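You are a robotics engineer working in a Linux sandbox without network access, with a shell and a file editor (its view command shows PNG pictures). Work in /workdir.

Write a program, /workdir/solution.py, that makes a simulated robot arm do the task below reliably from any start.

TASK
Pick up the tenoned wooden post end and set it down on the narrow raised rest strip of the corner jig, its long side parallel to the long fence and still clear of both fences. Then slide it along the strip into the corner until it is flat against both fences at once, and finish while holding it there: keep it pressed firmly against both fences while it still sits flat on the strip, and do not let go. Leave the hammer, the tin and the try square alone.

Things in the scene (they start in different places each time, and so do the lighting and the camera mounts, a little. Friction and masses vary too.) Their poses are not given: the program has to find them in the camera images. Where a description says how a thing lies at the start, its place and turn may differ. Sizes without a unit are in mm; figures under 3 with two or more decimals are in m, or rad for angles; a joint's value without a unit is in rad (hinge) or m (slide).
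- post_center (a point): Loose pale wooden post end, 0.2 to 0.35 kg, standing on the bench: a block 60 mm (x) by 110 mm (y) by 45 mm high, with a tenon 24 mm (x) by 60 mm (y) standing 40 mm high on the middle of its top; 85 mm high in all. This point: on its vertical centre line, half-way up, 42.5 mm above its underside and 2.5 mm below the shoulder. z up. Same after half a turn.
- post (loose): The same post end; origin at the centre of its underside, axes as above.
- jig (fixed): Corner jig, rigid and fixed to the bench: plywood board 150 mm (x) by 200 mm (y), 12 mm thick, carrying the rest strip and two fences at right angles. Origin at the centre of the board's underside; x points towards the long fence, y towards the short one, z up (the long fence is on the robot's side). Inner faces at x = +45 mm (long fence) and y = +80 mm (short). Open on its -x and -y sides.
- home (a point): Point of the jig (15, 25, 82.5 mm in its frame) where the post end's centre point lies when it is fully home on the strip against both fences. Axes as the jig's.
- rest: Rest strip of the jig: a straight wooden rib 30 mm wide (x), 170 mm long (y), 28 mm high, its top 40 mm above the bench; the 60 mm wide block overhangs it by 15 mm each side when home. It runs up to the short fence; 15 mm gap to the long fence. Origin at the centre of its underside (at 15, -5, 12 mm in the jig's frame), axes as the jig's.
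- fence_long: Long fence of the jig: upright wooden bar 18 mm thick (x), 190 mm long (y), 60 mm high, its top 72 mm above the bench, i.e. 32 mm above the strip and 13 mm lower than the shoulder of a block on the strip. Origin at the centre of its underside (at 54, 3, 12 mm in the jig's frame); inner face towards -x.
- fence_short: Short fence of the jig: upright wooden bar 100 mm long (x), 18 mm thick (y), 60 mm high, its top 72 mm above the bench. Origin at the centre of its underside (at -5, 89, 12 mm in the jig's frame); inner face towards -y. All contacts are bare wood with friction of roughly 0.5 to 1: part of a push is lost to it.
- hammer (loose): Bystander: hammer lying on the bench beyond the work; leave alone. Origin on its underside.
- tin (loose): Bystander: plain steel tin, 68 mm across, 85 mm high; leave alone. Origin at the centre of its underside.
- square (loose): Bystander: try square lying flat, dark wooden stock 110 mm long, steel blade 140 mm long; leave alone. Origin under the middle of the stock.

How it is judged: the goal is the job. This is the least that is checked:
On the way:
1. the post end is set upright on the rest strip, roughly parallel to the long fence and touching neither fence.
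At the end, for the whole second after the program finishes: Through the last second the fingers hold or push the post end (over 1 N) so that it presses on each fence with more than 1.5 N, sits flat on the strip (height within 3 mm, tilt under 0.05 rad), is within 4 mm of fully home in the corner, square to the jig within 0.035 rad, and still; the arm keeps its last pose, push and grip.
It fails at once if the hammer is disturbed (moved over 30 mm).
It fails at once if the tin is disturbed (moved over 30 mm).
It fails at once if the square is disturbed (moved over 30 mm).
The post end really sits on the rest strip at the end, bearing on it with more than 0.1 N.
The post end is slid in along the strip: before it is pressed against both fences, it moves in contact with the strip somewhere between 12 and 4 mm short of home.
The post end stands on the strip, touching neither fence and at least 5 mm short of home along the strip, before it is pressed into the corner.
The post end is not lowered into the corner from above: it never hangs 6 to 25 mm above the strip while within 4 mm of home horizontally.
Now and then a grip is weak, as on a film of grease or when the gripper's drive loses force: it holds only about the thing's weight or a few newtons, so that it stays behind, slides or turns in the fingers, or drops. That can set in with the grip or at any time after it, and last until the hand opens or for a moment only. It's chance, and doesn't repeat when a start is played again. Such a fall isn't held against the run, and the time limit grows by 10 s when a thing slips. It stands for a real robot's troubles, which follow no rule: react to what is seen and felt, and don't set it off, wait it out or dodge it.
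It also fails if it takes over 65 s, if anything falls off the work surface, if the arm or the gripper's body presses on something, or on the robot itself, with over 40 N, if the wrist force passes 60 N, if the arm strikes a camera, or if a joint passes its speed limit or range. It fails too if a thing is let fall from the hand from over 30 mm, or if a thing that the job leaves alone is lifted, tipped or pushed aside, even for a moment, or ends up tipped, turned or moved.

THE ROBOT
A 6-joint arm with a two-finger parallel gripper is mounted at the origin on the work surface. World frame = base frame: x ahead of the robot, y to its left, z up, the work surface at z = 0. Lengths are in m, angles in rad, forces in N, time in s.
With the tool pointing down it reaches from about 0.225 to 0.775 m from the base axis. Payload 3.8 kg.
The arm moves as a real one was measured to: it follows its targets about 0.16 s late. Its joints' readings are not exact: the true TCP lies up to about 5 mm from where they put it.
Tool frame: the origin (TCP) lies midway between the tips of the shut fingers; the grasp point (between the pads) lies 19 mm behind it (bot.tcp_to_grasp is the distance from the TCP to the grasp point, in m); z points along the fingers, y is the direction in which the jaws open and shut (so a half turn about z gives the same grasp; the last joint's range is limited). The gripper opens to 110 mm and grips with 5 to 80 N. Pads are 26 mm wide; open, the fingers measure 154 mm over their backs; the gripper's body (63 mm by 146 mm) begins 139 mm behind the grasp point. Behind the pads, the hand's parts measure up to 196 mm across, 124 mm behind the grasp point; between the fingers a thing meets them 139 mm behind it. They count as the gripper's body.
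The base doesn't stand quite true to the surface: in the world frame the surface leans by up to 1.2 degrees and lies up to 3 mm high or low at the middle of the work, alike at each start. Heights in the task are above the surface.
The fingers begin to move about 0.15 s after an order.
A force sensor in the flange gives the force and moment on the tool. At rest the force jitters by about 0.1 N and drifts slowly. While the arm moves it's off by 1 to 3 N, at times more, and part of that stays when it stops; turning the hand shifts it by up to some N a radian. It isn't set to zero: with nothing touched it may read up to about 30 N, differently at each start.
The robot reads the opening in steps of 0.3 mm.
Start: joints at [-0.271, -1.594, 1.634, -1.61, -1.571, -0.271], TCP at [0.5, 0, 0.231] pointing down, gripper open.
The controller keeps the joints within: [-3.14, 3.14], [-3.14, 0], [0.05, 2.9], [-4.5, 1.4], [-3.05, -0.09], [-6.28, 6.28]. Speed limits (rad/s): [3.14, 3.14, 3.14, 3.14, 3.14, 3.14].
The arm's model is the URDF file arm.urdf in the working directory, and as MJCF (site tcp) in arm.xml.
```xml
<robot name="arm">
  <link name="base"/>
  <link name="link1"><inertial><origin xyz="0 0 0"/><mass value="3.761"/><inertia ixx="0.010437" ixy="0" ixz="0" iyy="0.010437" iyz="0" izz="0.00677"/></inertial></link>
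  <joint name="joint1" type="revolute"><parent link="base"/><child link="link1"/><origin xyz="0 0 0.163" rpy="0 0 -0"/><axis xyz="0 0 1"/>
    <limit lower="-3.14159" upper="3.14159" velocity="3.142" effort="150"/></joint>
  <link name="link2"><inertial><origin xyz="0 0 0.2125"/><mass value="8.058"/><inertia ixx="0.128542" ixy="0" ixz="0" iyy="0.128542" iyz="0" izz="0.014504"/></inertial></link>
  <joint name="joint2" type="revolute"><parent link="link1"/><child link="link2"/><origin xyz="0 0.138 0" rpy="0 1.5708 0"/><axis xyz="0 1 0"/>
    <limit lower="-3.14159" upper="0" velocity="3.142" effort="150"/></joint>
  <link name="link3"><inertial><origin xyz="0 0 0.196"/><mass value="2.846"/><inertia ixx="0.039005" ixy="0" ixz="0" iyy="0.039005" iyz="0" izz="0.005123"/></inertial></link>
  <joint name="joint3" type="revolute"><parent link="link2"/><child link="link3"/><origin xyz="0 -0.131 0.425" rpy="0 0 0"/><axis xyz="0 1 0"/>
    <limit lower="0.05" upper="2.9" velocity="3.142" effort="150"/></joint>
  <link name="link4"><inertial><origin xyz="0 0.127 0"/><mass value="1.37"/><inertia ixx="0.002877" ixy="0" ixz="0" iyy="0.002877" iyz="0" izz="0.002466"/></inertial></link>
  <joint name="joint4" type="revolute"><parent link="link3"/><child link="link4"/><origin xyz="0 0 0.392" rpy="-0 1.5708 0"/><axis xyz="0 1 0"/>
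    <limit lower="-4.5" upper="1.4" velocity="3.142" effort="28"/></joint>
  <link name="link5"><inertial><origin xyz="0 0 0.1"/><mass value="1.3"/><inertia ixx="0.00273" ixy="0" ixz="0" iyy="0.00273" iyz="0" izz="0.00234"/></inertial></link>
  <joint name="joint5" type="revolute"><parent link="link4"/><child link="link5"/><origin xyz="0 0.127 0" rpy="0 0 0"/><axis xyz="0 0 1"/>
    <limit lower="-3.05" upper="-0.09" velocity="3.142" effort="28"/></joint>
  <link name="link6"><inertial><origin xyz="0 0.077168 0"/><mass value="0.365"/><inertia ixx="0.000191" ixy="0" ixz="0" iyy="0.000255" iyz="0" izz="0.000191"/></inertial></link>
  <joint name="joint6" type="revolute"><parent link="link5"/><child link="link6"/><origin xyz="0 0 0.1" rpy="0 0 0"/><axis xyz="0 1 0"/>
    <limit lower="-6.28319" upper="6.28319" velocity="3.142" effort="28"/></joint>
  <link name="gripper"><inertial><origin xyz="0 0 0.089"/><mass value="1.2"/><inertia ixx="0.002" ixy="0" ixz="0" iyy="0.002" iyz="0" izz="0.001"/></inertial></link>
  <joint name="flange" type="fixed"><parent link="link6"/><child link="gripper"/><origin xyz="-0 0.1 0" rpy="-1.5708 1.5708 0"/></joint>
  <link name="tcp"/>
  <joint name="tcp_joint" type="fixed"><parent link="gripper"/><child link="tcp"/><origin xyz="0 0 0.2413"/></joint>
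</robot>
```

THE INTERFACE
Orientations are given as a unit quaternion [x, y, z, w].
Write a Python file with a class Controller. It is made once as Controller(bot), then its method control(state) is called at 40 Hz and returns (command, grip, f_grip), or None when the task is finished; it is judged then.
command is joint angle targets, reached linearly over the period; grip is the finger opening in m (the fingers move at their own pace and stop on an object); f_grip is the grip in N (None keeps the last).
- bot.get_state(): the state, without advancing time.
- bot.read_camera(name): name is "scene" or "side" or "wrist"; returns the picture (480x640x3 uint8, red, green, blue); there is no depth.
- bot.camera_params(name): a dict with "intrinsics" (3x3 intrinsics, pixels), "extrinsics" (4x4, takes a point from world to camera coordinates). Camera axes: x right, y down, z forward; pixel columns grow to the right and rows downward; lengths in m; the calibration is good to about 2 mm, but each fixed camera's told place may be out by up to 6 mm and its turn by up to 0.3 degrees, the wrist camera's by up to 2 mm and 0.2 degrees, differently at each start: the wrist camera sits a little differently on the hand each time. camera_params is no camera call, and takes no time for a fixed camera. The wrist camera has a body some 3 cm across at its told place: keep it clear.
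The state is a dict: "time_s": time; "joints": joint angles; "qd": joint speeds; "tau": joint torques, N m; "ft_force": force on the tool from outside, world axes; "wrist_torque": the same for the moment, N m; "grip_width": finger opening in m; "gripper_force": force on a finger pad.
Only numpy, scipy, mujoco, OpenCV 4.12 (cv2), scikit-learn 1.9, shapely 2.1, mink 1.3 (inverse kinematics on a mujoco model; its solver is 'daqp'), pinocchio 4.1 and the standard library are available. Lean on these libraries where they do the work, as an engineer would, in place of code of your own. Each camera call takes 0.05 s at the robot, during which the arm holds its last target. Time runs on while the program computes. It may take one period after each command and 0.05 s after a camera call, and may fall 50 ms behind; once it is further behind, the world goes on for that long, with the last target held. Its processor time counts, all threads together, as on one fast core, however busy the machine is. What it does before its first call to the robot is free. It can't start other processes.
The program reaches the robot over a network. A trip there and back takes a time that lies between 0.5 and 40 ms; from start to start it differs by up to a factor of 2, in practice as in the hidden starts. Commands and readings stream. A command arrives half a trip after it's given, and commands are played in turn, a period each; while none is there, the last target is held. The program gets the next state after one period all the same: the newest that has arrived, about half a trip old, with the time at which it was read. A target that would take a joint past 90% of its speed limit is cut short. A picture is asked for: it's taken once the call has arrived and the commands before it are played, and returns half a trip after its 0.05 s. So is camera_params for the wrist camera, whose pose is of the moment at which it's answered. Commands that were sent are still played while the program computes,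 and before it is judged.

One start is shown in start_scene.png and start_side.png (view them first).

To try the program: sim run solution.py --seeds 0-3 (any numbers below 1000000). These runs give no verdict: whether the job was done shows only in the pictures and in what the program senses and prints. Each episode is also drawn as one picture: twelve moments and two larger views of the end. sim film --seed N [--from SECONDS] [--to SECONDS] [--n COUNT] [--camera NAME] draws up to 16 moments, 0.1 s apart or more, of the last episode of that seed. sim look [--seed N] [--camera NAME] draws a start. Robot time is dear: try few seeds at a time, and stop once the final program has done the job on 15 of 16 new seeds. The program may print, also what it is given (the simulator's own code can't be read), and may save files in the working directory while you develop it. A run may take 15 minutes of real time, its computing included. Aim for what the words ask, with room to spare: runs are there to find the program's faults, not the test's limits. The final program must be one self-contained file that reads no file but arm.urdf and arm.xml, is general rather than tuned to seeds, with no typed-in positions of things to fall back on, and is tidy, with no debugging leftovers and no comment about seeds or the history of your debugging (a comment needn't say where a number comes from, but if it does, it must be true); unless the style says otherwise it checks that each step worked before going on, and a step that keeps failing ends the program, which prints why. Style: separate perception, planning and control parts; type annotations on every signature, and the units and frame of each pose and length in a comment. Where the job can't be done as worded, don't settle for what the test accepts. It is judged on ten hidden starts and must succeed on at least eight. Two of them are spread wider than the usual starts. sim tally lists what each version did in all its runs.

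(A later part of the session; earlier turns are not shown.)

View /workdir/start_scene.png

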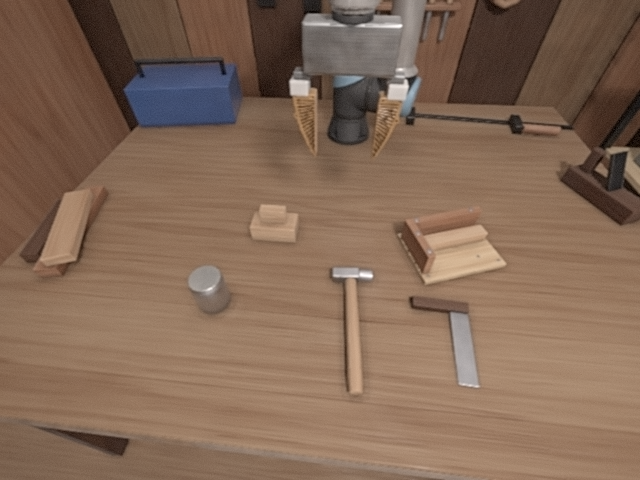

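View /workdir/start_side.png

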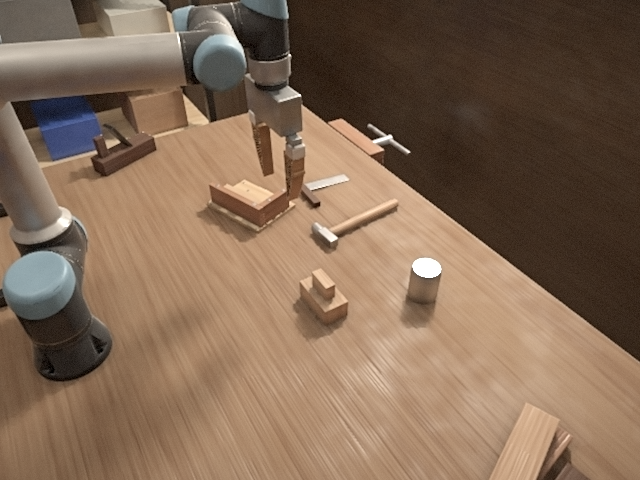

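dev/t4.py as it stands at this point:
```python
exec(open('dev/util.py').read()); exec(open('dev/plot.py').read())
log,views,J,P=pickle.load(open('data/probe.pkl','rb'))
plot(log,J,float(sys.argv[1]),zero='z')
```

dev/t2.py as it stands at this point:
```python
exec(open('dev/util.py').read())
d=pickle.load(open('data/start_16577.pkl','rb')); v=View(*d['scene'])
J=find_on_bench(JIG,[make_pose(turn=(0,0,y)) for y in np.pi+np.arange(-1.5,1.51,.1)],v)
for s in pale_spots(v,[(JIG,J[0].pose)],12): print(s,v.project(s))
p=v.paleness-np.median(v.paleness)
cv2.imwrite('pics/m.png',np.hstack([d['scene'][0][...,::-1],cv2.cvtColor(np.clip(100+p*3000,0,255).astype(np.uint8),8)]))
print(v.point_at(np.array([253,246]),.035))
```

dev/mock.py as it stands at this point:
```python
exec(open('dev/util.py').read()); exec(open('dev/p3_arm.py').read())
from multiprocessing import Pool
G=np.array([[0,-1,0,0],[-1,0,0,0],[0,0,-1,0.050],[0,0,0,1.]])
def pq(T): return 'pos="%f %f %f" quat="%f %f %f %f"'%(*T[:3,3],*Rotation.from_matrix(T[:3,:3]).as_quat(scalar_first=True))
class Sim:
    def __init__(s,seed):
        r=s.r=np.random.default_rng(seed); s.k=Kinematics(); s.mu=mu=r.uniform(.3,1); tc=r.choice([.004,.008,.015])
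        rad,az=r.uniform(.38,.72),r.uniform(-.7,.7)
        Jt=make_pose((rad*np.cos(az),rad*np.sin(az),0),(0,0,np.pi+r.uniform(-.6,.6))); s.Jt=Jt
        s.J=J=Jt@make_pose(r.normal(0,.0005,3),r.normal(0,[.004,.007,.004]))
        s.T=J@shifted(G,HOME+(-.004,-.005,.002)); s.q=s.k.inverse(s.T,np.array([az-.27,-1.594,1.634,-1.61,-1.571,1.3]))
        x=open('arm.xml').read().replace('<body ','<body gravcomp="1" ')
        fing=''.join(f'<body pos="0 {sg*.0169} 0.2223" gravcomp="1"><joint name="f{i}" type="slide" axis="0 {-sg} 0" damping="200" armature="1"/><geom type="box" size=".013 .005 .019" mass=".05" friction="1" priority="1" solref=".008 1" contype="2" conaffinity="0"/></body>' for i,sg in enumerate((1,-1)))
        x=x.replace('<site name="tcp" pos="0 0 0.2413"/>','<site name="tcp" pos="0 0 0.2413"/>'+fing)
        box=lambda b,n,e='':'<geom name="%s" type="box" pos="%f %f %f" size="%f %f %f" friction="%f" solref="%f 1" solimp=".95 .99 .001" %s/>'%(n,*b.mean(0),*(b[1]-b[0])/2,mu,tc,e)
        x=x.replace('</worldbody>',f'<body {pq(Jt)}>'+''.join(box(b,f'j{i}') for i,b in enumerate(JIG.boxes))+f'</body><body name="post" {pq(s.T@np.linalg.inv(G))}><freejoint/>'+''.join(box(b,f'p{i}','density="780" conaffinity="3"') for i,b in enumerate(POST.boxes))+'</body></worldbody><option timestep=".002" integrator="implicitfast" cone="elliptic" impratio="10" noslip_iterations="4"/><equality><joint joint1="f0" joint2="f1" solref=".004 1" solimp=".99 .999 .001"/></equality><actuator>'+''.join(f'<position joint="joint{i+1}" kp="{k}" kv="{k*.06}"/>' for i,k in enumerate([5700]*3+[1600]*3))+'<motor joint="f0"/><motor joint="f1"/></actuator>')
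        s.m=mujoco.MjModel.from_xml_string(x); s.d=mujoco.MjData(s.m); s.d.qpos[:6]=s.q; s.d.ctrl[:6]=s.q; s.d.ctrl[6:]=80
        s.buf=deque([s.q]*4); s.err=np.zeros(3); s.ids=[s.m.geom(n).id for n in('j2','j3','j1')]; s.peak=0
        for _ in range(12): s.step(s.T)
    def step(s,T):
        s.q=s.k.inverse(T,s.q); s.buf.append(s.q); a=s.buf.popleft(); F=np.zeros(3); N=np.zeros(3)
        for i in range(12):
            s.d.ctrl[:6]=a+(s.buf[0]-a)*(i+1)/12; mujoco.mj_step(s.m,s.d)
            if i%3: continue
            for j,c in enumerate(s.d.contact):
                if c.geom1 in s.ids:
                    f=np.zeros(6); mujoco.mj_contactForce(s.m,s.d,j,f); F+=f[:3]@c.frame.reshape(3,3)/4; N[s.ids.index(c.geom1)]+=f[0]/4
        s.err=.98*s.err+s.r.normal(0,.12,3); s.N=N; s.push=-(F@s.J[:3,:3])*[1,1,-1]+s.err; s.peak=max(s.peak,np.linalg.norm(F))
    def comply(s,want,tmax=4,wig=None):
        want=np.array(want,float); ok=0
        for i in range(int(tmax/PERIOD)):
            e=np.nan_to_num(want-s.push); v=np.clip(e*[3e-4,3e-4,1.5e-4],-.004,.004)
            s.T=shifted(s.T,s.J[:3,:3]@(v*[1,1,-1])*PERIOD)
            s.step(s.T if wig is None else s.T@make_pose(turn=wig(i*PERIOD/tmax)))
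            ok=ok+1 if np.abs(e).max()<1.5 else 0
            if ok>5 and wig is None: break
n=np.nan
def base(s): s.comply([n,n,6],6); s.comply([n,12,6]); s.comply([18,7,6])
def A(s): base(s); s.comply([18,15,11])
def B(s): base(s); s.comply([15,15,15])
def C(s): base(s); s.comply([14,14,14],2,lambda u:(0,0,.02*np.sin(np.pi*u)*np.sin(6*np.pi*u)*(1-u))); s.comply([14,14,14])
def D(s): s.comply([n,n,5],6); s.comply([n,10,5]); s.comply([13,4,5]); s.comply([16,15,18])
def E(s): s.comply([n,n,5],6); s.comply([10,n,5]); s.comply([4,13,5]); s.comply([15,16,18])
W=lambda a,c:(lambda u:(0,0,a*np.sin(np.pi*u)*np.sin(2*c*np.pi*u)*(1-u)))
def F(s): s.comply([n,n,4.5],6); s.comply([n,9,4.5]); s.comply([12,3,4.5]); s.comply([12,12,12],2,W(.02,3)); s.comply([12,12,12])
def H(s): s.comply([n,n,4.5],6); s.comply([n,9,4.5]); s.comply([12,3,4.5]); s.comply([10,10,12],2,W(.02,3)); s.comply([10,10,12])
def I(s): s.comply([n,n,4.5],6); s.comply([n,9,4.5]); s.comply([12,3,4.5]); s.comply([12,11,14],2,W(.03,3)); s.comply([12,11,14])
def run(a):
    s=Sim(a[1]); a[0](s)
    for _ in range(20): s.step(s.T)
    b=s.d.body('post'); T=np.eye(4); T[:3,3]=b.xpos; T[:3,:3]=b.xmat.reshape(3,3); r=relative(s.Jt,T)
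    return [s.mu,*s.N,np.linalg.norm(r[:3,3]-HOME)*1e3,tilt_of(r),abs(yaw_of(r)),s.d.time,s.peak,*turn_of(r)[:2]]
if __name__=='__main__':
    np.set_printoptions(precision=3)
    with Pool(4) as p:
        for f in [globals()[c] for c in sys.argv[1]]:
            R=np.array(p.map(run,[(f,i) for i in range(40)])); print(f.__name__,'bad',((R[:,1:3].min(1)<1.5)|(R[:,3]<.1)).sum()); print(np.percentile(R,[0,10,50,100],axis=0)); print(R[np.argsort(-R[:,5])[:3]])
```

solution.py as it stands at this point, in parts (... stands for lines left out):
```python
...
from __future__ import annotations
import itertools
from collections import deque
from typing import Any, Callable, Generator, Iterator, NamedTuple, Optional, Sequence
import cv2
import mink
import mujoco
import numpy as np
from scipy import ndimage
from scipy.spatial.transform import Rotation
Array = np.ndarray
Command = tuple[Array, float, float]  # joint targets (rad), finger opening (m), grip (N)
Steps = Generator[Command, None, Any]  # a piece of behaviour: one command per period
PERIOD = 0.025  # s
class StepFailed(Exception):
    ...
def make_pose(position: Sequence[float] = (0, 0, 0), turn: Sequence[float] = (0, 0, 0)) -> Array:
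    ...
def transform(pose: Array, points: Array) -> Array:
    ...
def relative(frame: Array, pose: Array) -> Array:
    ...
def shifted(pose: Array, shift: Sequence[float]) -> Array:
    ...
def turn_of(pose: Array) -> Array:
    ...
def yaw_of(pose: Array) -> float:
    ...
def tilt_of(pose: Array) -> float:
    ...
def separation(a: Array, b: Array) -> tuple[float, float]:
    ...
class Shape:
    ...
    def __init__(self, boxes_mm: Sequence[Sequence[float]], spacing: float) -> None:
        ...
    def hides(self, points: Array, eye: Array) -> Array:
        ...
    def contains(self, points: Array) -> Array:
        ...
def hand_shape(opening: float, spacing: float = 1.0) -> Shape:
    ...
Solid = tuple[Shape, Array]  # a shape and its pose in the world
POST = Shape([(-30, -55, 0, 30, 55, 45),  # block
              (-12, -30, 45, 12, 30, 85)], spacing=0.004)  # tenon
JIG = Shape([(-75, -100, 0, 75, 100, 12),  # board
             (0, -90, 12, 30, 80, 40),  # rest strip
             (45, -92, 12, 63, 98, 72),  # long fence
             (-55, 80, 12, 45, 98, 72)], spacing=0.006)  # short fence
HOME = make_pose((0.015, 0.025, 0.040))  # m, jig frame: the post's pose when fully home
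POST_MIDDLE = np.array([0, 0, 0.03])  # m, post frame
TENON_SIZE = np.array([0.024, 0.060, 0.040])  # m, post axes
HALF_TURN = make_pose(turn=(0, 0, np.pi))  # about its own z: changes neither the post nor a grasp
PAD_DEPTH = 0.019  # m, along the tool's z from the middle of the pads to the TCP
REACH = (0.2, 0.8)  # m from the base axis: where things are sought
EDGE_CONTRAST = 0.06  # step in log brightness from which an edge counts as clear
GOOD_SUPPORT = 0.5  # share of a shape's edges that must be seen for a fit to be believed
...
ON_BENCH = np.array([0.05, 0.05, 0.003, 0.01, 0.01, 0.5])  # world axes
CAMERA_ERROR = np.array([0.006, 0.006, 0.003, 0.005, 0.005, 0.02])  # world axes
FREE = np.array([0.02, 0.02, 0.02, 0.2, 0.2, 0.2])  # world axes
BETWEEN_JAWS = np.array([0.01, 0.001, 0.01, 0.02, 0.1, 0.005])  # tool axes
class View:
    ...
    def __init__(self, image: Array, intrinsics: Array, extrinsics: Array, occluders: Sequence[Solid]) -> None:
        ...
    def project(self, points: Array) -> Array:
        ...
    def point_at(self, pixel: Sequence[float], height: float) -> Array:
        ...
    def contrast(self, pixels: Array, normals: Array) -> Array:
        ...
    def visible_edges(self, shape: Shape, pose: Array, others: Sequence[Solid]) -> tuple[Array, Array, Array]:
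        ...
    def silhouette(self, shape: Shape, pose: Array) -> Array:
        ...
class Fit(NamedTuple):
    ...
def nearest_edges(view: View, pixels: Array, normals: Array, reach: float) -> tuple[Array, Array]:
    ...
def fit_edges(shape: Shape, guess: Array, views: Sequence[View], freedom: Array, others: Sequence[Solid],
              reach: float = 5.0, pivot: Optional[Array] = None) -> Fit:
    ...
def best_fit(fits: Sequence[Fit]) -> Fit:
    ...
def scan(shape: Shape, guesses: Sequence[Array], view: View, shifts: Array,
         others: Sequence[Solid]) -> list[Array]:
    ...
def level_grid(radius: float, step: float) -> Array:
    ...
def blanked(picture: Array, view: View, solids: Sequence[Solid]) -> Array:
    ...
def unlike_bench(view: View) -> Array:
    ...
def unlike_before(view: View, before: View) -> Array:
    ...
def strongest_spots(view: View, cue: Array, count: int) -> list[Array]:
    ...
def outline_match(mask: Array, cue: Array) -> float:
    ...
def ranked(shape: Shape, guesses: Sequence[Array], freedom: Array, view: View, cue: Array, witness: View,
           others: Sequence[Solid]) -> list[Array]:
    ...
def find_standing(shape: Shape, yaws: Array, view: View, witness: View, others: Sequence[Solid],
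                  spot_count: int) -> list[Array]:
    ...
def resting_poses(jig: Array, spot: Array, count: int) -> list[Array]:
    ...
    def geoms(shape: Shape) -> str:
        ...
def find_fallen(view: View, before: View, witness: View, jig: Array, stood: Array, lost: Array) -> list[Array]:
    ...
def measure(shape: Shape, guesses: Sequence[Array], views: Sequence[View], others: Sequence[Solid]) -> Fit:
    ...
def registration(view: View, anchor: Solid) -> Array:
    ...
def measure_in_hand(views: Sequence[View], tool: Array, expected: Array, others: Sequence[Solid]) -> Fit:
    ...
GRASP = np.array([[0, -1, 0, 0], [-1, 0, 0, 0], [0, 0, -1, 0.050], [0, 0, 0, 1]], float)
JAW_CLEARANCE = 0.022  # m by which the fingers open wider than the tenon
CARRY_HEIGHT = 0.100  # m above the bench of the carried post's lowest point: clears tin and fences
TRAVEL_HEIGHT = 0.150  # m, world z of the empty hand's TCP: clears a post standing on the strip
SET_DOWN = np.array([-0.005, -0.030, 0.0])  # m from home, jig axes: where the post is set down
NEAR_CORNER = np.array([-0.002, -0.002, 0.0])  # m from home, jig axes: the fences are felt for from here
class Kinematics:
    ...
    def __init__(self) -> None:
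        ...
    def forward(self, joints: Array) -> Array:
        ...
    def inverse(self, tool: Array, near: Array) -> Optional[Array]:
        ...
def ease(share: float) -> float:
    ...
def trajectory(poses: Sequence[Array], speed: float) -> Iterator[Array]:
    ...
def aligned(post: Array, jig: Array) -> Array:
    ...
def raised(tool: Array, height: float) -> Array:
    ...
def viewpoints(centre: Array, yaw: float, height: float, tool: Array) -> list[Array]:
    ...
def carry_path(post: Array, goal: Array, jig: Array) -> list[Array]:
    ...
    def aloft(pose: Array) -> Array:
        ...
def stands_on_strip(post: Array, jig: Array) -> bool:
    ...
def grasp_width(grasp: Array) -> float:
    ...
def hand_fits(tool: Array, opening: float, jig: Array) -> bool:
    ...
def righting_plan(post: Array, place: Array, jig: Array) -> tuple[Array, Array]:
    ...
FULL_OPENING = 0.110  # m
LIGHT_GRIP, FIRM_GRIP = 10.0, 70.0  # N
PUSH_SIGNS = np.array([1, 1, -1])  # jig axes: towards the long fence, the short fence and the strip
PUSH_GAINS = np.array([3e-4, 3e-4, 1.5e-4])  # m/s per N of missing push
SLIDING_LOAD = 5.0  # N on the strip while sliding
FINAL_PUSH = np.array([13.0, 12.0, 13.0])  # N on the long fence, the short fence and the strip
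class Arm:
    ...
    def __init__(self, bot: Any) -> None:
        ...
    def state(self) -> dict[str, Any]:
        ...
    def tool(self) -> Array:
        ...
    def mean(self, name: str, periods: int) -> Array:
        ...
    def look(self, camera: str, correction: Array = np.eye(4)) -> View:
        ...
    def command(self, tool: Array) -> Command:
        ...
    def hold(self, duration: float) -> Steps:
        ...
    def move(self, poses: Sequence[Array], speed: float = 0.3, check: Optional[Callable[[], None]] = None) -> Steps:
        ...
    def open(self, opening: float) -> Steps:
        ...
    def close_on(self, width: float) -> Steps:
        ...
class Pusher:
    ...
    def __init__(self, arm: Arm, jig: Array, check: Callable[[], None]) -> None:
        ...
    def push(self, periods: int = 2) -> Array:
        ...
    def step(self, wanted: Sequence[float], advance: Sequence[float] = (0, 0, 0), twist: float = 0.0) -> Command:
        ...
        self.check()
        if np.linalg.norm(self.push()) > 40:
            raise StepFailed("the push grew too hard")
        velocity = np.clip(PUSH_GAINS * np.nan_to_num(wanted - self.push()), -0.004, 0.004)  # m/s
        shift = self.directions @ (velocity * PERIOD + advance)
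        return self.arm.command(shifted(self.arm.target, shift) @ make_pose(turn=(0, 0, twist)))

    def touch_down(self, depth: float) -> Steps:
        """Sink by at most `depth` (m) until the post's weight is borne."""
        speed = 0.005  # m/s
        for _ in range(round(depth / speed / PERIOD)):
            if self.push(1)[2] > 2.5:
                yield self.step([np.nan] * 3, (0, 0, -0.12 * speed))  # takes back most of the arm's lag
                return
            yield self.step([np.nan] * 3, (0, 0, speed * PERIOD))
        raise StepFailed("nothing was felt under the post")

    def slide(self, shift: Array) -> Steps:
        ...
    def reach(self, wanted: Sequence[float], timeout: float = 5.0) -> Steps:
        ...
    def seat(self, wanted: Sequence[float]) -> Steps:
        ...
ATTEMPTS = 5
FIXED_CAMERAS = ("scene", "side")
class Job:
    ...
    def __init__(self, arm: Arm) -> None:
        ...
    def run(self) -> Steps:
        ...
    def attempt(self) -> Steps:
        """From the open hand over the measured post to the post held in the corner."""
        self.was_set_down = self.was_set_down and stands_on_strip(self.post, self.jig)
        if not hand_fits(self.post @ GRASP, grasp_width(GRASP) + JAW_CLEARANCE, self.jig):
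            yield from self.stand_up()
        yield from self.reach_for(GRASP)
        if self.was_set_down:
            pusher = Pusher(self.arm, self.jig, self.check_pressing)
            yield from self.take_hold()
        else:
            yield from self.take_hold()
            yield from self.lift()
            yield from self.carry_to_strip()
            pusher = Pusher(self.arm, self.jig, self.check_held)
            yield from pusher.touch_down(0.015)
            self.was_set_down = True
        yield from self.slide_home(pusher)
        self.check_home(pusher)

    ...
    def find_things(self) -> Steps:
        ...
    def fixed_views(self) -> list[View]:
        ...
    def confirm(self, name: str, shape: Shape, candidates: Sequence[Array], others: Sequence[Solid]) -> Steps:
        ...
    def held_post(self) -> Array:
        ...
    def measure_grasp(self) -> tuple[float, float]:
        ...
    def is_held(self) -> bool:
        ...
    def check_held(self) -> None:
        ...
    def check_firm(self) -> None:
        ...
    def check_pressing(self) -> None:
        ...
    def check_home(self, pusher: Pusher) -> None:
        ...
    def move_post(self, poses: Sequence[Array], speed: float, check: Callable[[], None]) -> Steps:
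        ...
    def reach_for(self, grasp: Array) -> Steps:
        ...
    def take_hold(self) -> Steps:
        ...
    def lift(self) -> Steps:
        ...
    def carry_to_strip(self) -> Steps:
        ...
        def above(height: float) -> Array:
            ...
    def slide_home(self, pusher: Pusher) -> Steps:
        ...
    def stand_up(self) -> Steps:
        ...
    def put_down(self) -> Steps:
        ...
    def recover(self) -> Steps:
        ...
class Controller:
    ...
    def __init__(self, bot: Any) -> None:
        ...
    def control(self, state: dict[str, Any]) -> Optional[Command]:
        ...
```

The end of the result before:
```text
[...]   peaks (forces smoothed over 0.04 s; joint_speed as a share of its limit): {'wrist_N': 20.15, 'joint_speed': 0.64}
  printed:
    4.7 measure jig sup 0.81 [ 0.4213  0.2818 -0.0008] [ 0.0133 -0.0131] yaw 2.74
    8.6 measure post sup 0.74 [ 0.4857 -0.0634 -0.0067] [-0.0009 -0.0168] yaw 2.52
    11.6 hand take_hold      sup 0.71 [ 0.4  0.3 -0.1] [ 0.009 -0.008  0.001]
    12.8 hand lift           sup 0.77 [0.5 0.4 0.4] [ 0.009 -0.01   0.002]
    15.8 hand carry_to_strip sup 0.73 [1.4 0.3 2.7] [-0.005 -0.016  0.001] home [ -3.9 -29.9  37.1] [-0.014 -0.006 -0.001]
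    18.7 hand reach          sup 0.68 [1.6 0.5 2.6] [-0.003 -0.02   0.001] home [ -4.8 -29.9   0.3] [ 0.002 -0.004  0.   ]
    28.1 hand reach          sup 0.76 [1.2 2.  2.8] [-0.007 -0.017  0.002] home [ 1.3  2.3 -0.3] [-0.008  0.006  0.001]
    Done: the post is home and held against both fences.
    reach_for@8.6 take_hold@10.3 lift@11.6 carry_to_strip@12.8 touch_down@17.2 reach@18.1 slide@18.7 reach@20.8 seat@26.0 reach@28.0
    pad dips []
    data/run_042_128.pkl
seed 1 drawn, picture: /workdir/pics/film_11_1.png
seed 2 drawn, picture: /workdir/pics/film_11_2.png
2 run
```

```bash
cd /workdir; cat > dev/show.py <<'E'
exec(open('dev/util.py').read()); exec(open('dev/plot.py').read().replace('pos-HOME','pos-HOME[:3,3]').replace(',22,26',',19,26'))
def load(f):
    log,vs,fits,J=pickle.load(open(f,'rb'))
    return log,vs,[View(im,K,E,[(Shape(b,1.),p) for b,p in o]) for im,K,E,o in vs],fits,J
if __name__=='__main__':
    log,vs,V,fits,J=load(sys.argv[1]); t0=float(sys.argv[2])
    plot(log,J,t0,zero='touch_down' if any(l[0]=='touch_down' and l[1]['time_s']>t0 for l in log) else None)
    rows=[]
    for i in map(int,sys.argv[3:]):
        ph,isj,p,ns,_=fits[i]; r=[]
        for n in ns:
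            w=np.linalg.norm(V[n].eye-p[:3,3])<.5
            r.append(draw(vs[n][0],V[n],[(JIG,p)] if isj else [(POST,p),(JIG,J)],transform(p,POST_MIDDLE),2 if w else 4,140 if w else 70))
        rows.append(np.hstack(r+[r[0]*0]*(3-len(r))))
    if rows: cv2.imwrite('pics/m.png',np.vstack(rows))
E
python3 dev/show.py data/run_042_128.pkl 10 0 1 -1
```

View /workdir/pics/m.png

View /workdir/pics/p.png

View /workdir/pics/film_11_2.png

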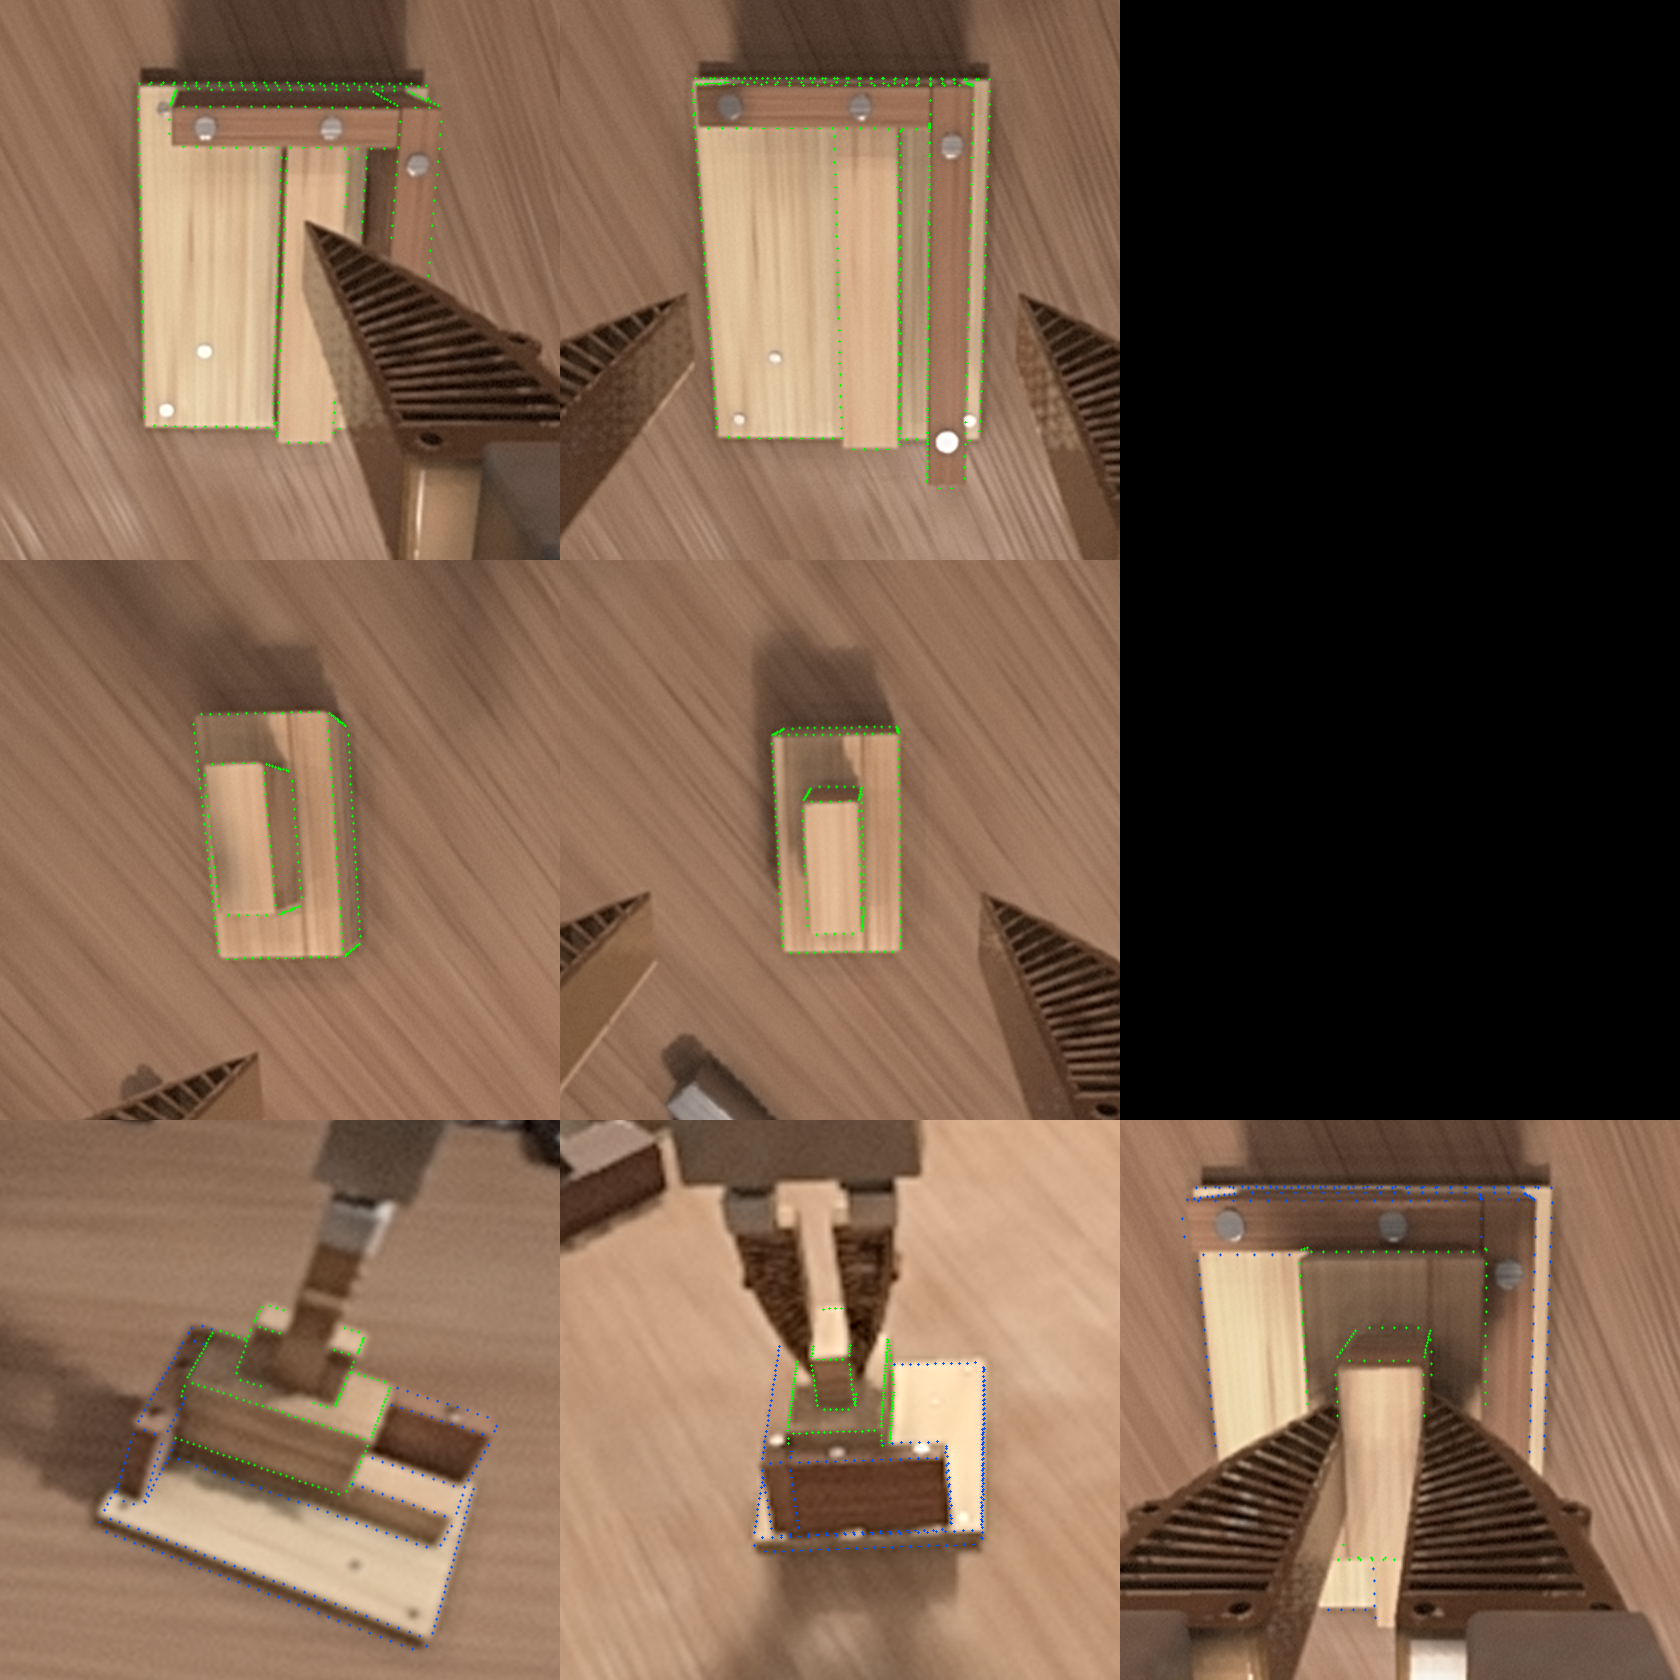

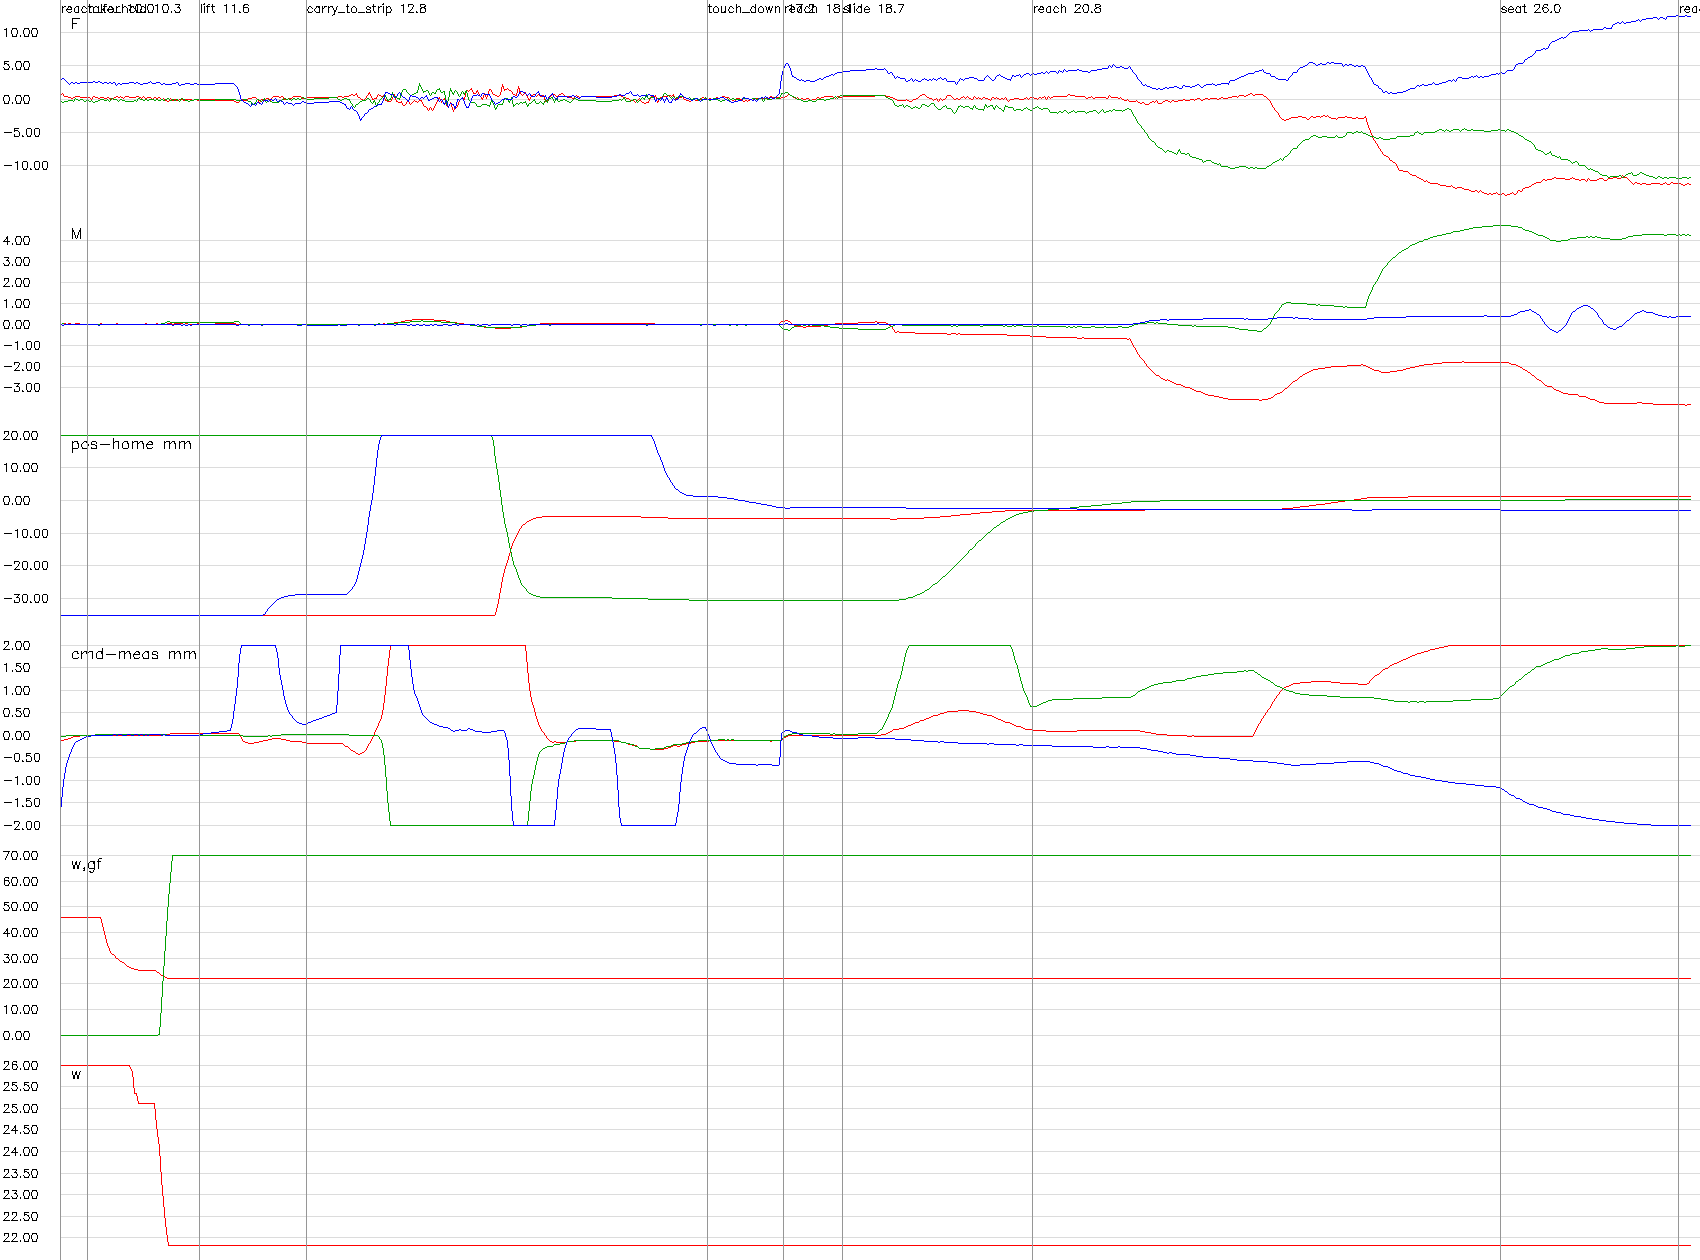

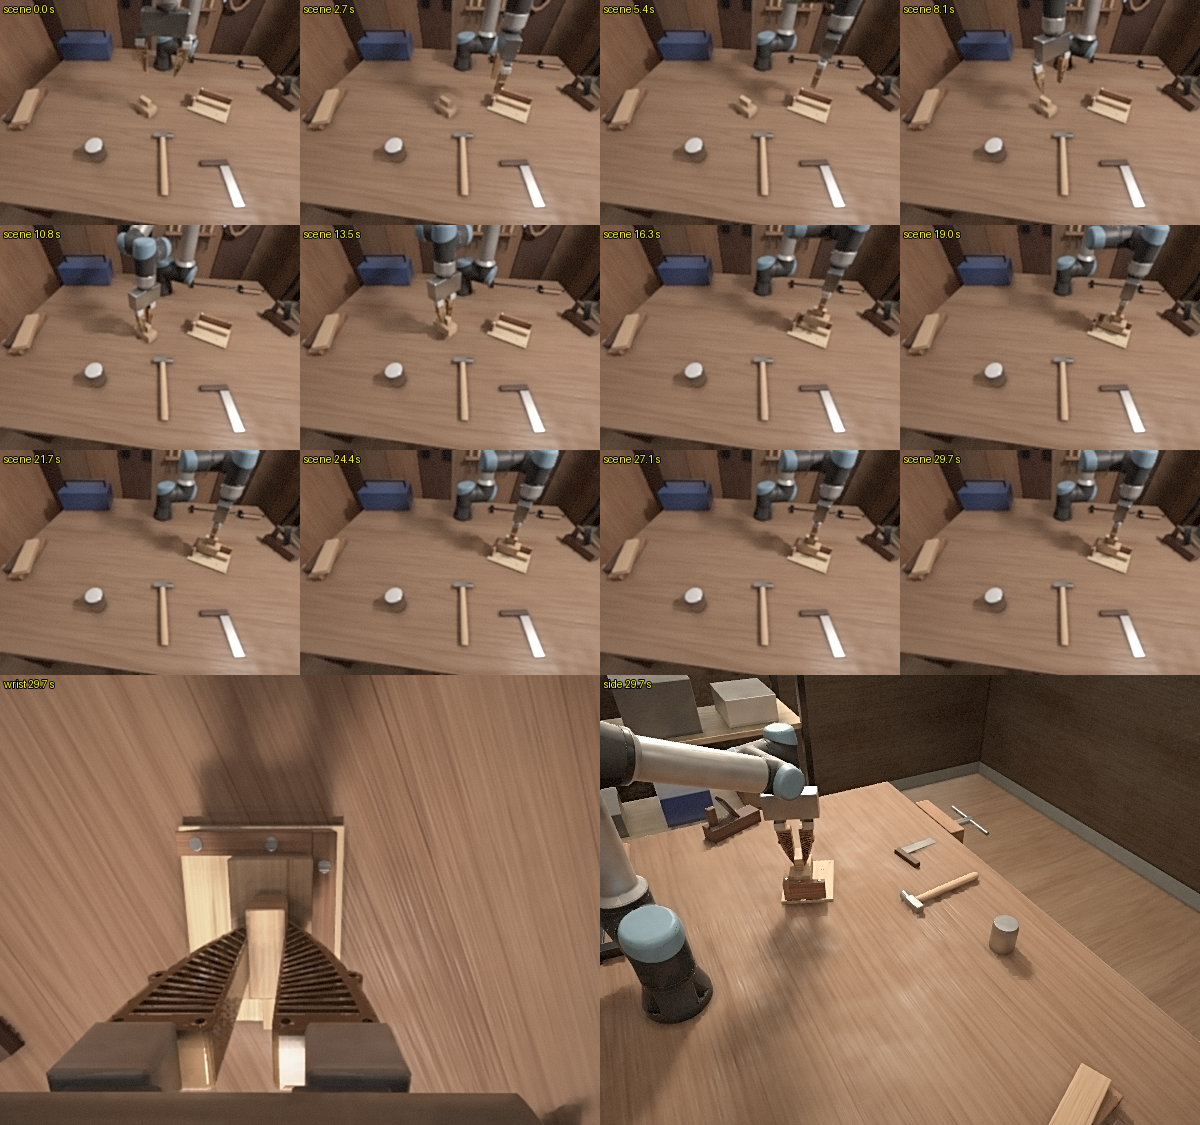

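```bash
cd /workdir; cat > dev/t8.py <<'E'
__name__='x'; exec(open('dev/show.py').read())
import solution as S
from scipy.spatial import cKDTree
orig=View.visible_edges
def crowd(self,shape,pose,others):
    p,px,n=orig(self,shape,pose,others)
    d=px[None]-px[:,None]; across=np.abs(np.einsum('ijk,ik->ij',d,n)); dist=np.linalg.norm(d,axis=2)
    bad=((across>0.3)&(across<3.5)&(dist<7)&(np.abs(n@n.T)>.9)).any(1)
    return p[~bad],px[~bad],n[~bad]
for mode in (orig,crowd):
  View.visible_edges=mode; print(mode.__name__)
  for f in sorted(glob.glob('data/run*')):
    log,vs,V,fits,J=load(f); print(f)
    for ph,isj,p,ns,g in fits[:2]:
        for sub in ([ns[0]],[ns[1]],ns):
            r=fit_edges(JIG if isj else POST,p,[V[n] for n in sub],FREE,[],4.)
            print('  ',isj,sub,round(r.support,2),r.pose[:3,3],r.pose[:2,2],round(yaw_of(r.pose),4))
E
python3 dev/t8.py
python3 - <<'E'
s=open('/workdir/dev/mock.py').read()
s=s.replace("exec(open('dev/p3_arm.py').read())","exec(open('dev/p3_arm.py').read()); HOME=HOME[:3,3]; PAD=float(os.environ['PAD'])")
s=s.replace('solref=".008 1" contype','solref="{PAD} 1" contype')
s=s.replace("N=np.zeros(3)\n","N=np.zeros(3); s.Mz=0\n").replace("N[s.ids.index(c.geom1)]+=f[0]/4","N[s.ids.index(c.geom1)]+=f[0]/4; s.Mz+=np.cross(c.pos-s.d.site_xpos[0],f[:3]@c.frame.reshape(3,3))[2]/4")
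s=s.replace("s.peak=max(s.peak,np.linalg.norm(F))","s.peak=max(s.peak,abs(s.Mz))")
s=s.replace("*PERIOD)\n            s.step","*PERIOD)@make_pose(turn=(0,0,-s.Mz*.02*PERIOD))\n            s.step")
s=s.replace("def run(a):","""def b2(s): s.comply([n,n,6],6); s.comply([n,11,6]); s.comply([15,5,6])
def K(s): b2(s); s.comply([13,12,14])
def L(s): b2(s); s.comply([13,12,14],2,W(.02,3)); s.comply([13,12,14])
def M(s): b2(s); s.comply([13,12,14],2,W(.045,3)); s.comply([13,12,14])
def run(a):""").replace("*turn_of(r)[:2]]","s.d.qpos[6]*1e3]").replace("; print(R[np.argsort(-R[:,5])[:3]])","")
open('/workdir/dev/mock.py','w').write(s)
E
for p in .008 .012; do PAD=$p OMP_NUM_THREADS=1 python3 dev/mock.py KLM; done
```

```text
visible_edges
data/run_042_128.pkl
   True [2] 0.83 [ 0.4215  0.2823 -0.0013] [ 0.0029 -0.0142] 2.735
   True [3] 0.78 [ 0.4214  0.2817 -0.0013] [ 0.0145 -0.0085] 2.7384
   True [2, 3] 0.8 [ 0.4213  0.2818 -0.0008] [ 0.0135 -0.0131] 2.7377
   False [4] 0.72 [ 0.486  -0.0639 -0.008 ] [-0.0019 -0.0135] 2.5141
   False [5] 0.75 [ 0.4858 -0.0629 -0.0073] [ 0.0015 -0.0214] 2.516
   False [4, 5] 0.74 [ 0.4857 -0.0634 -0.0067] [-0.0009 -0.0169] 2.5151
data/run_044_072.pkl
   True [2] 0.73 [ 0.4488 -0.2792 -0.0092] [-0.0055 -0.0221] -2.6874
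   True [3] 0.82 [ 0.4487 -0.2793 -0.0075] [ 0.0002 -0.0203] -2.6869
   True [2, 3] 0.77 [ 0.4488 -0.2791 -0.0084] [-0.0023 -0.0204] -2.6876
   False [4] 0.74 [ 0.6307  0.3043 -0.0023] [-0.0034 -0.0248] -2.9988
   False [5] 0.77 [ 0.631   0.3032 -0.002 ] [-0.0084 -0.0171] -2.9996
   False [4, 5] 0.76 [ 0.6307  0.3037 -0.0019] [-0.0042 -0.0214] -3.0
crowd
data/run_042_128.pkl
   True [2] 0.83 [ 0.4214  0.2822 -0.0011] [ 0.0018 -0.013 ] 2.734
   True [3] 0.87 [ 0.4215  0.282  -0.0026] [ 0.0026 -0.02  ] 2.7381
   True [2, 3] 0.83 [ 0.4213  0.2818 -0.001 ] [ 0.0111 -0.0164] 2.7373
   False [4] 0.72 [ 0.486  -0.064  -0.0072] [-0.0016 -0.0118] 2.5154
   False [5] 0.89 [ 0.4864 -0.0629 -0.0077] [-0.0102 -0.0154] 2.5159
   False [4, 5] 0.78 [ 0.4858 -0.0637 -0.006 ] [-0.0048 -0.0116] 2.5149
data/run_044_072.pkl
   True [2] 0.73 [ 0.4488 -0.2792 -0.0092] [-0.0055 -0.0221] -2.6874
   True [3] 0.89 [ 0.4486 -0.2791 -0.0077] [-0.0008 -0.0205] -2.6859
   True [2, 3] 0.79 [ 0.4487 -0.2791 -0.0085] [-0.0023 -0.0209] -2.6873
   False [4] 0.75 [ 0.6307  0.3042 -0.0025] [-0.0029 -0.0236] -2.9983
   False [5] 0.76 [ 0.631   0.3033 -0.002 ] [-0.0074 -0.0175] -2.9992
   False [4, 5] 0.76 [ 0.6307  0.3037 -0.0022] [-0.0042 -0.0199] -3.0
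K bad 1
[[ 0.303  2.707  0.     4.304  0.021  0.001  0.     9.024  0.221  0.383]
 [ 0.41   3.977 12.131  6.489  0.096  0.002  0.    10.596  0.266  0.388]
 [ 0.648 12.468 17.596 10.82   0.248  0.008  0.    12.708  0.346  0.389]
 [ 0.969 17.941 25.071 15.222  2.805  0.041  0.022 16.128  0.462  0.391]]
L bad 1
[[ 0.303  2.144  0.     6.763  0.014  0.001  0.    10.392  0.919  0.385]
 [ 0.41   5.767 15.246  7.326  0.077  0.001  0.    11.57   1.009  0.387]
 [ 0.648 12.463 20.129 12.688  0.26   0.008  0.    13.404  1.112  0.388]
 [ 0.969 17.679 28.881 16.34   2.507  0.039  0.017 17.112  1.351  0.39 ]]
M bad 1
[[ 0.303  5.244  0.     7.055  0.02   0.     0.    10.704  1.952  0.377]
 [ 0.41   6.975 15.586 10.832  0.065  0.001  0.    11.7    2.065  0.386]
 [ 0.648 11.44  19.762 14.084  0.254  0.008  0.    13.44   2.292  0.388]
 [ 0.969 24.038 26.333 18.15   1.934  0.033  0.003 17.592  2.563  0.39 ]]
K bad 4
[[ 0.303  2.057  0.     4.602  0.021  0.001  0.     8.448  0.267  0.665]
 [ 0.41   4.439  7.325  6.149  0.116  0.002  0.    10.586  0.275  0.667]
 [ 0.648 13.341 16.317 10.652  0.275  0.008  0.    12.66   0.343  0.669]
 [ 0.969 19.842 23.59  14.568  4.267  0.055  0.023 15.72   0.466  0.684]]
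L bad 3
[[ 0.303  3.066  0.     5.872  0.021  0.001  0.    10.176  0.648  0.666]
 [ 0.41   4.952 11.475  7.594  0.075  0.001  0.    11.381  0.805  0.667]
 [ 0.648 13.504 18.383 12.407  0.265  0.008  0.    13.176  0.857  0.668]
 [ 0.969 20.807 26.058 17.031  4.056  0.052  0.019 16.272  1.168  0.683]]
M bad 3
[[ 0.303  7.697  0.     8.804  0.02   0.001  0.    10.176  1.626  0.661]
 [ 0.41   8.71   7.608 11.13   0.06   0.001  0.    11.465  1.698  0.667]
 [ 0.648 12.    18.296 14.264  0.251  0.008  0.    13.32   1.797  0.669]
 [ 0.969 25.668 26.668 23.113  3.393  0.047  0.003 16.152  2.284  0.678]]
```

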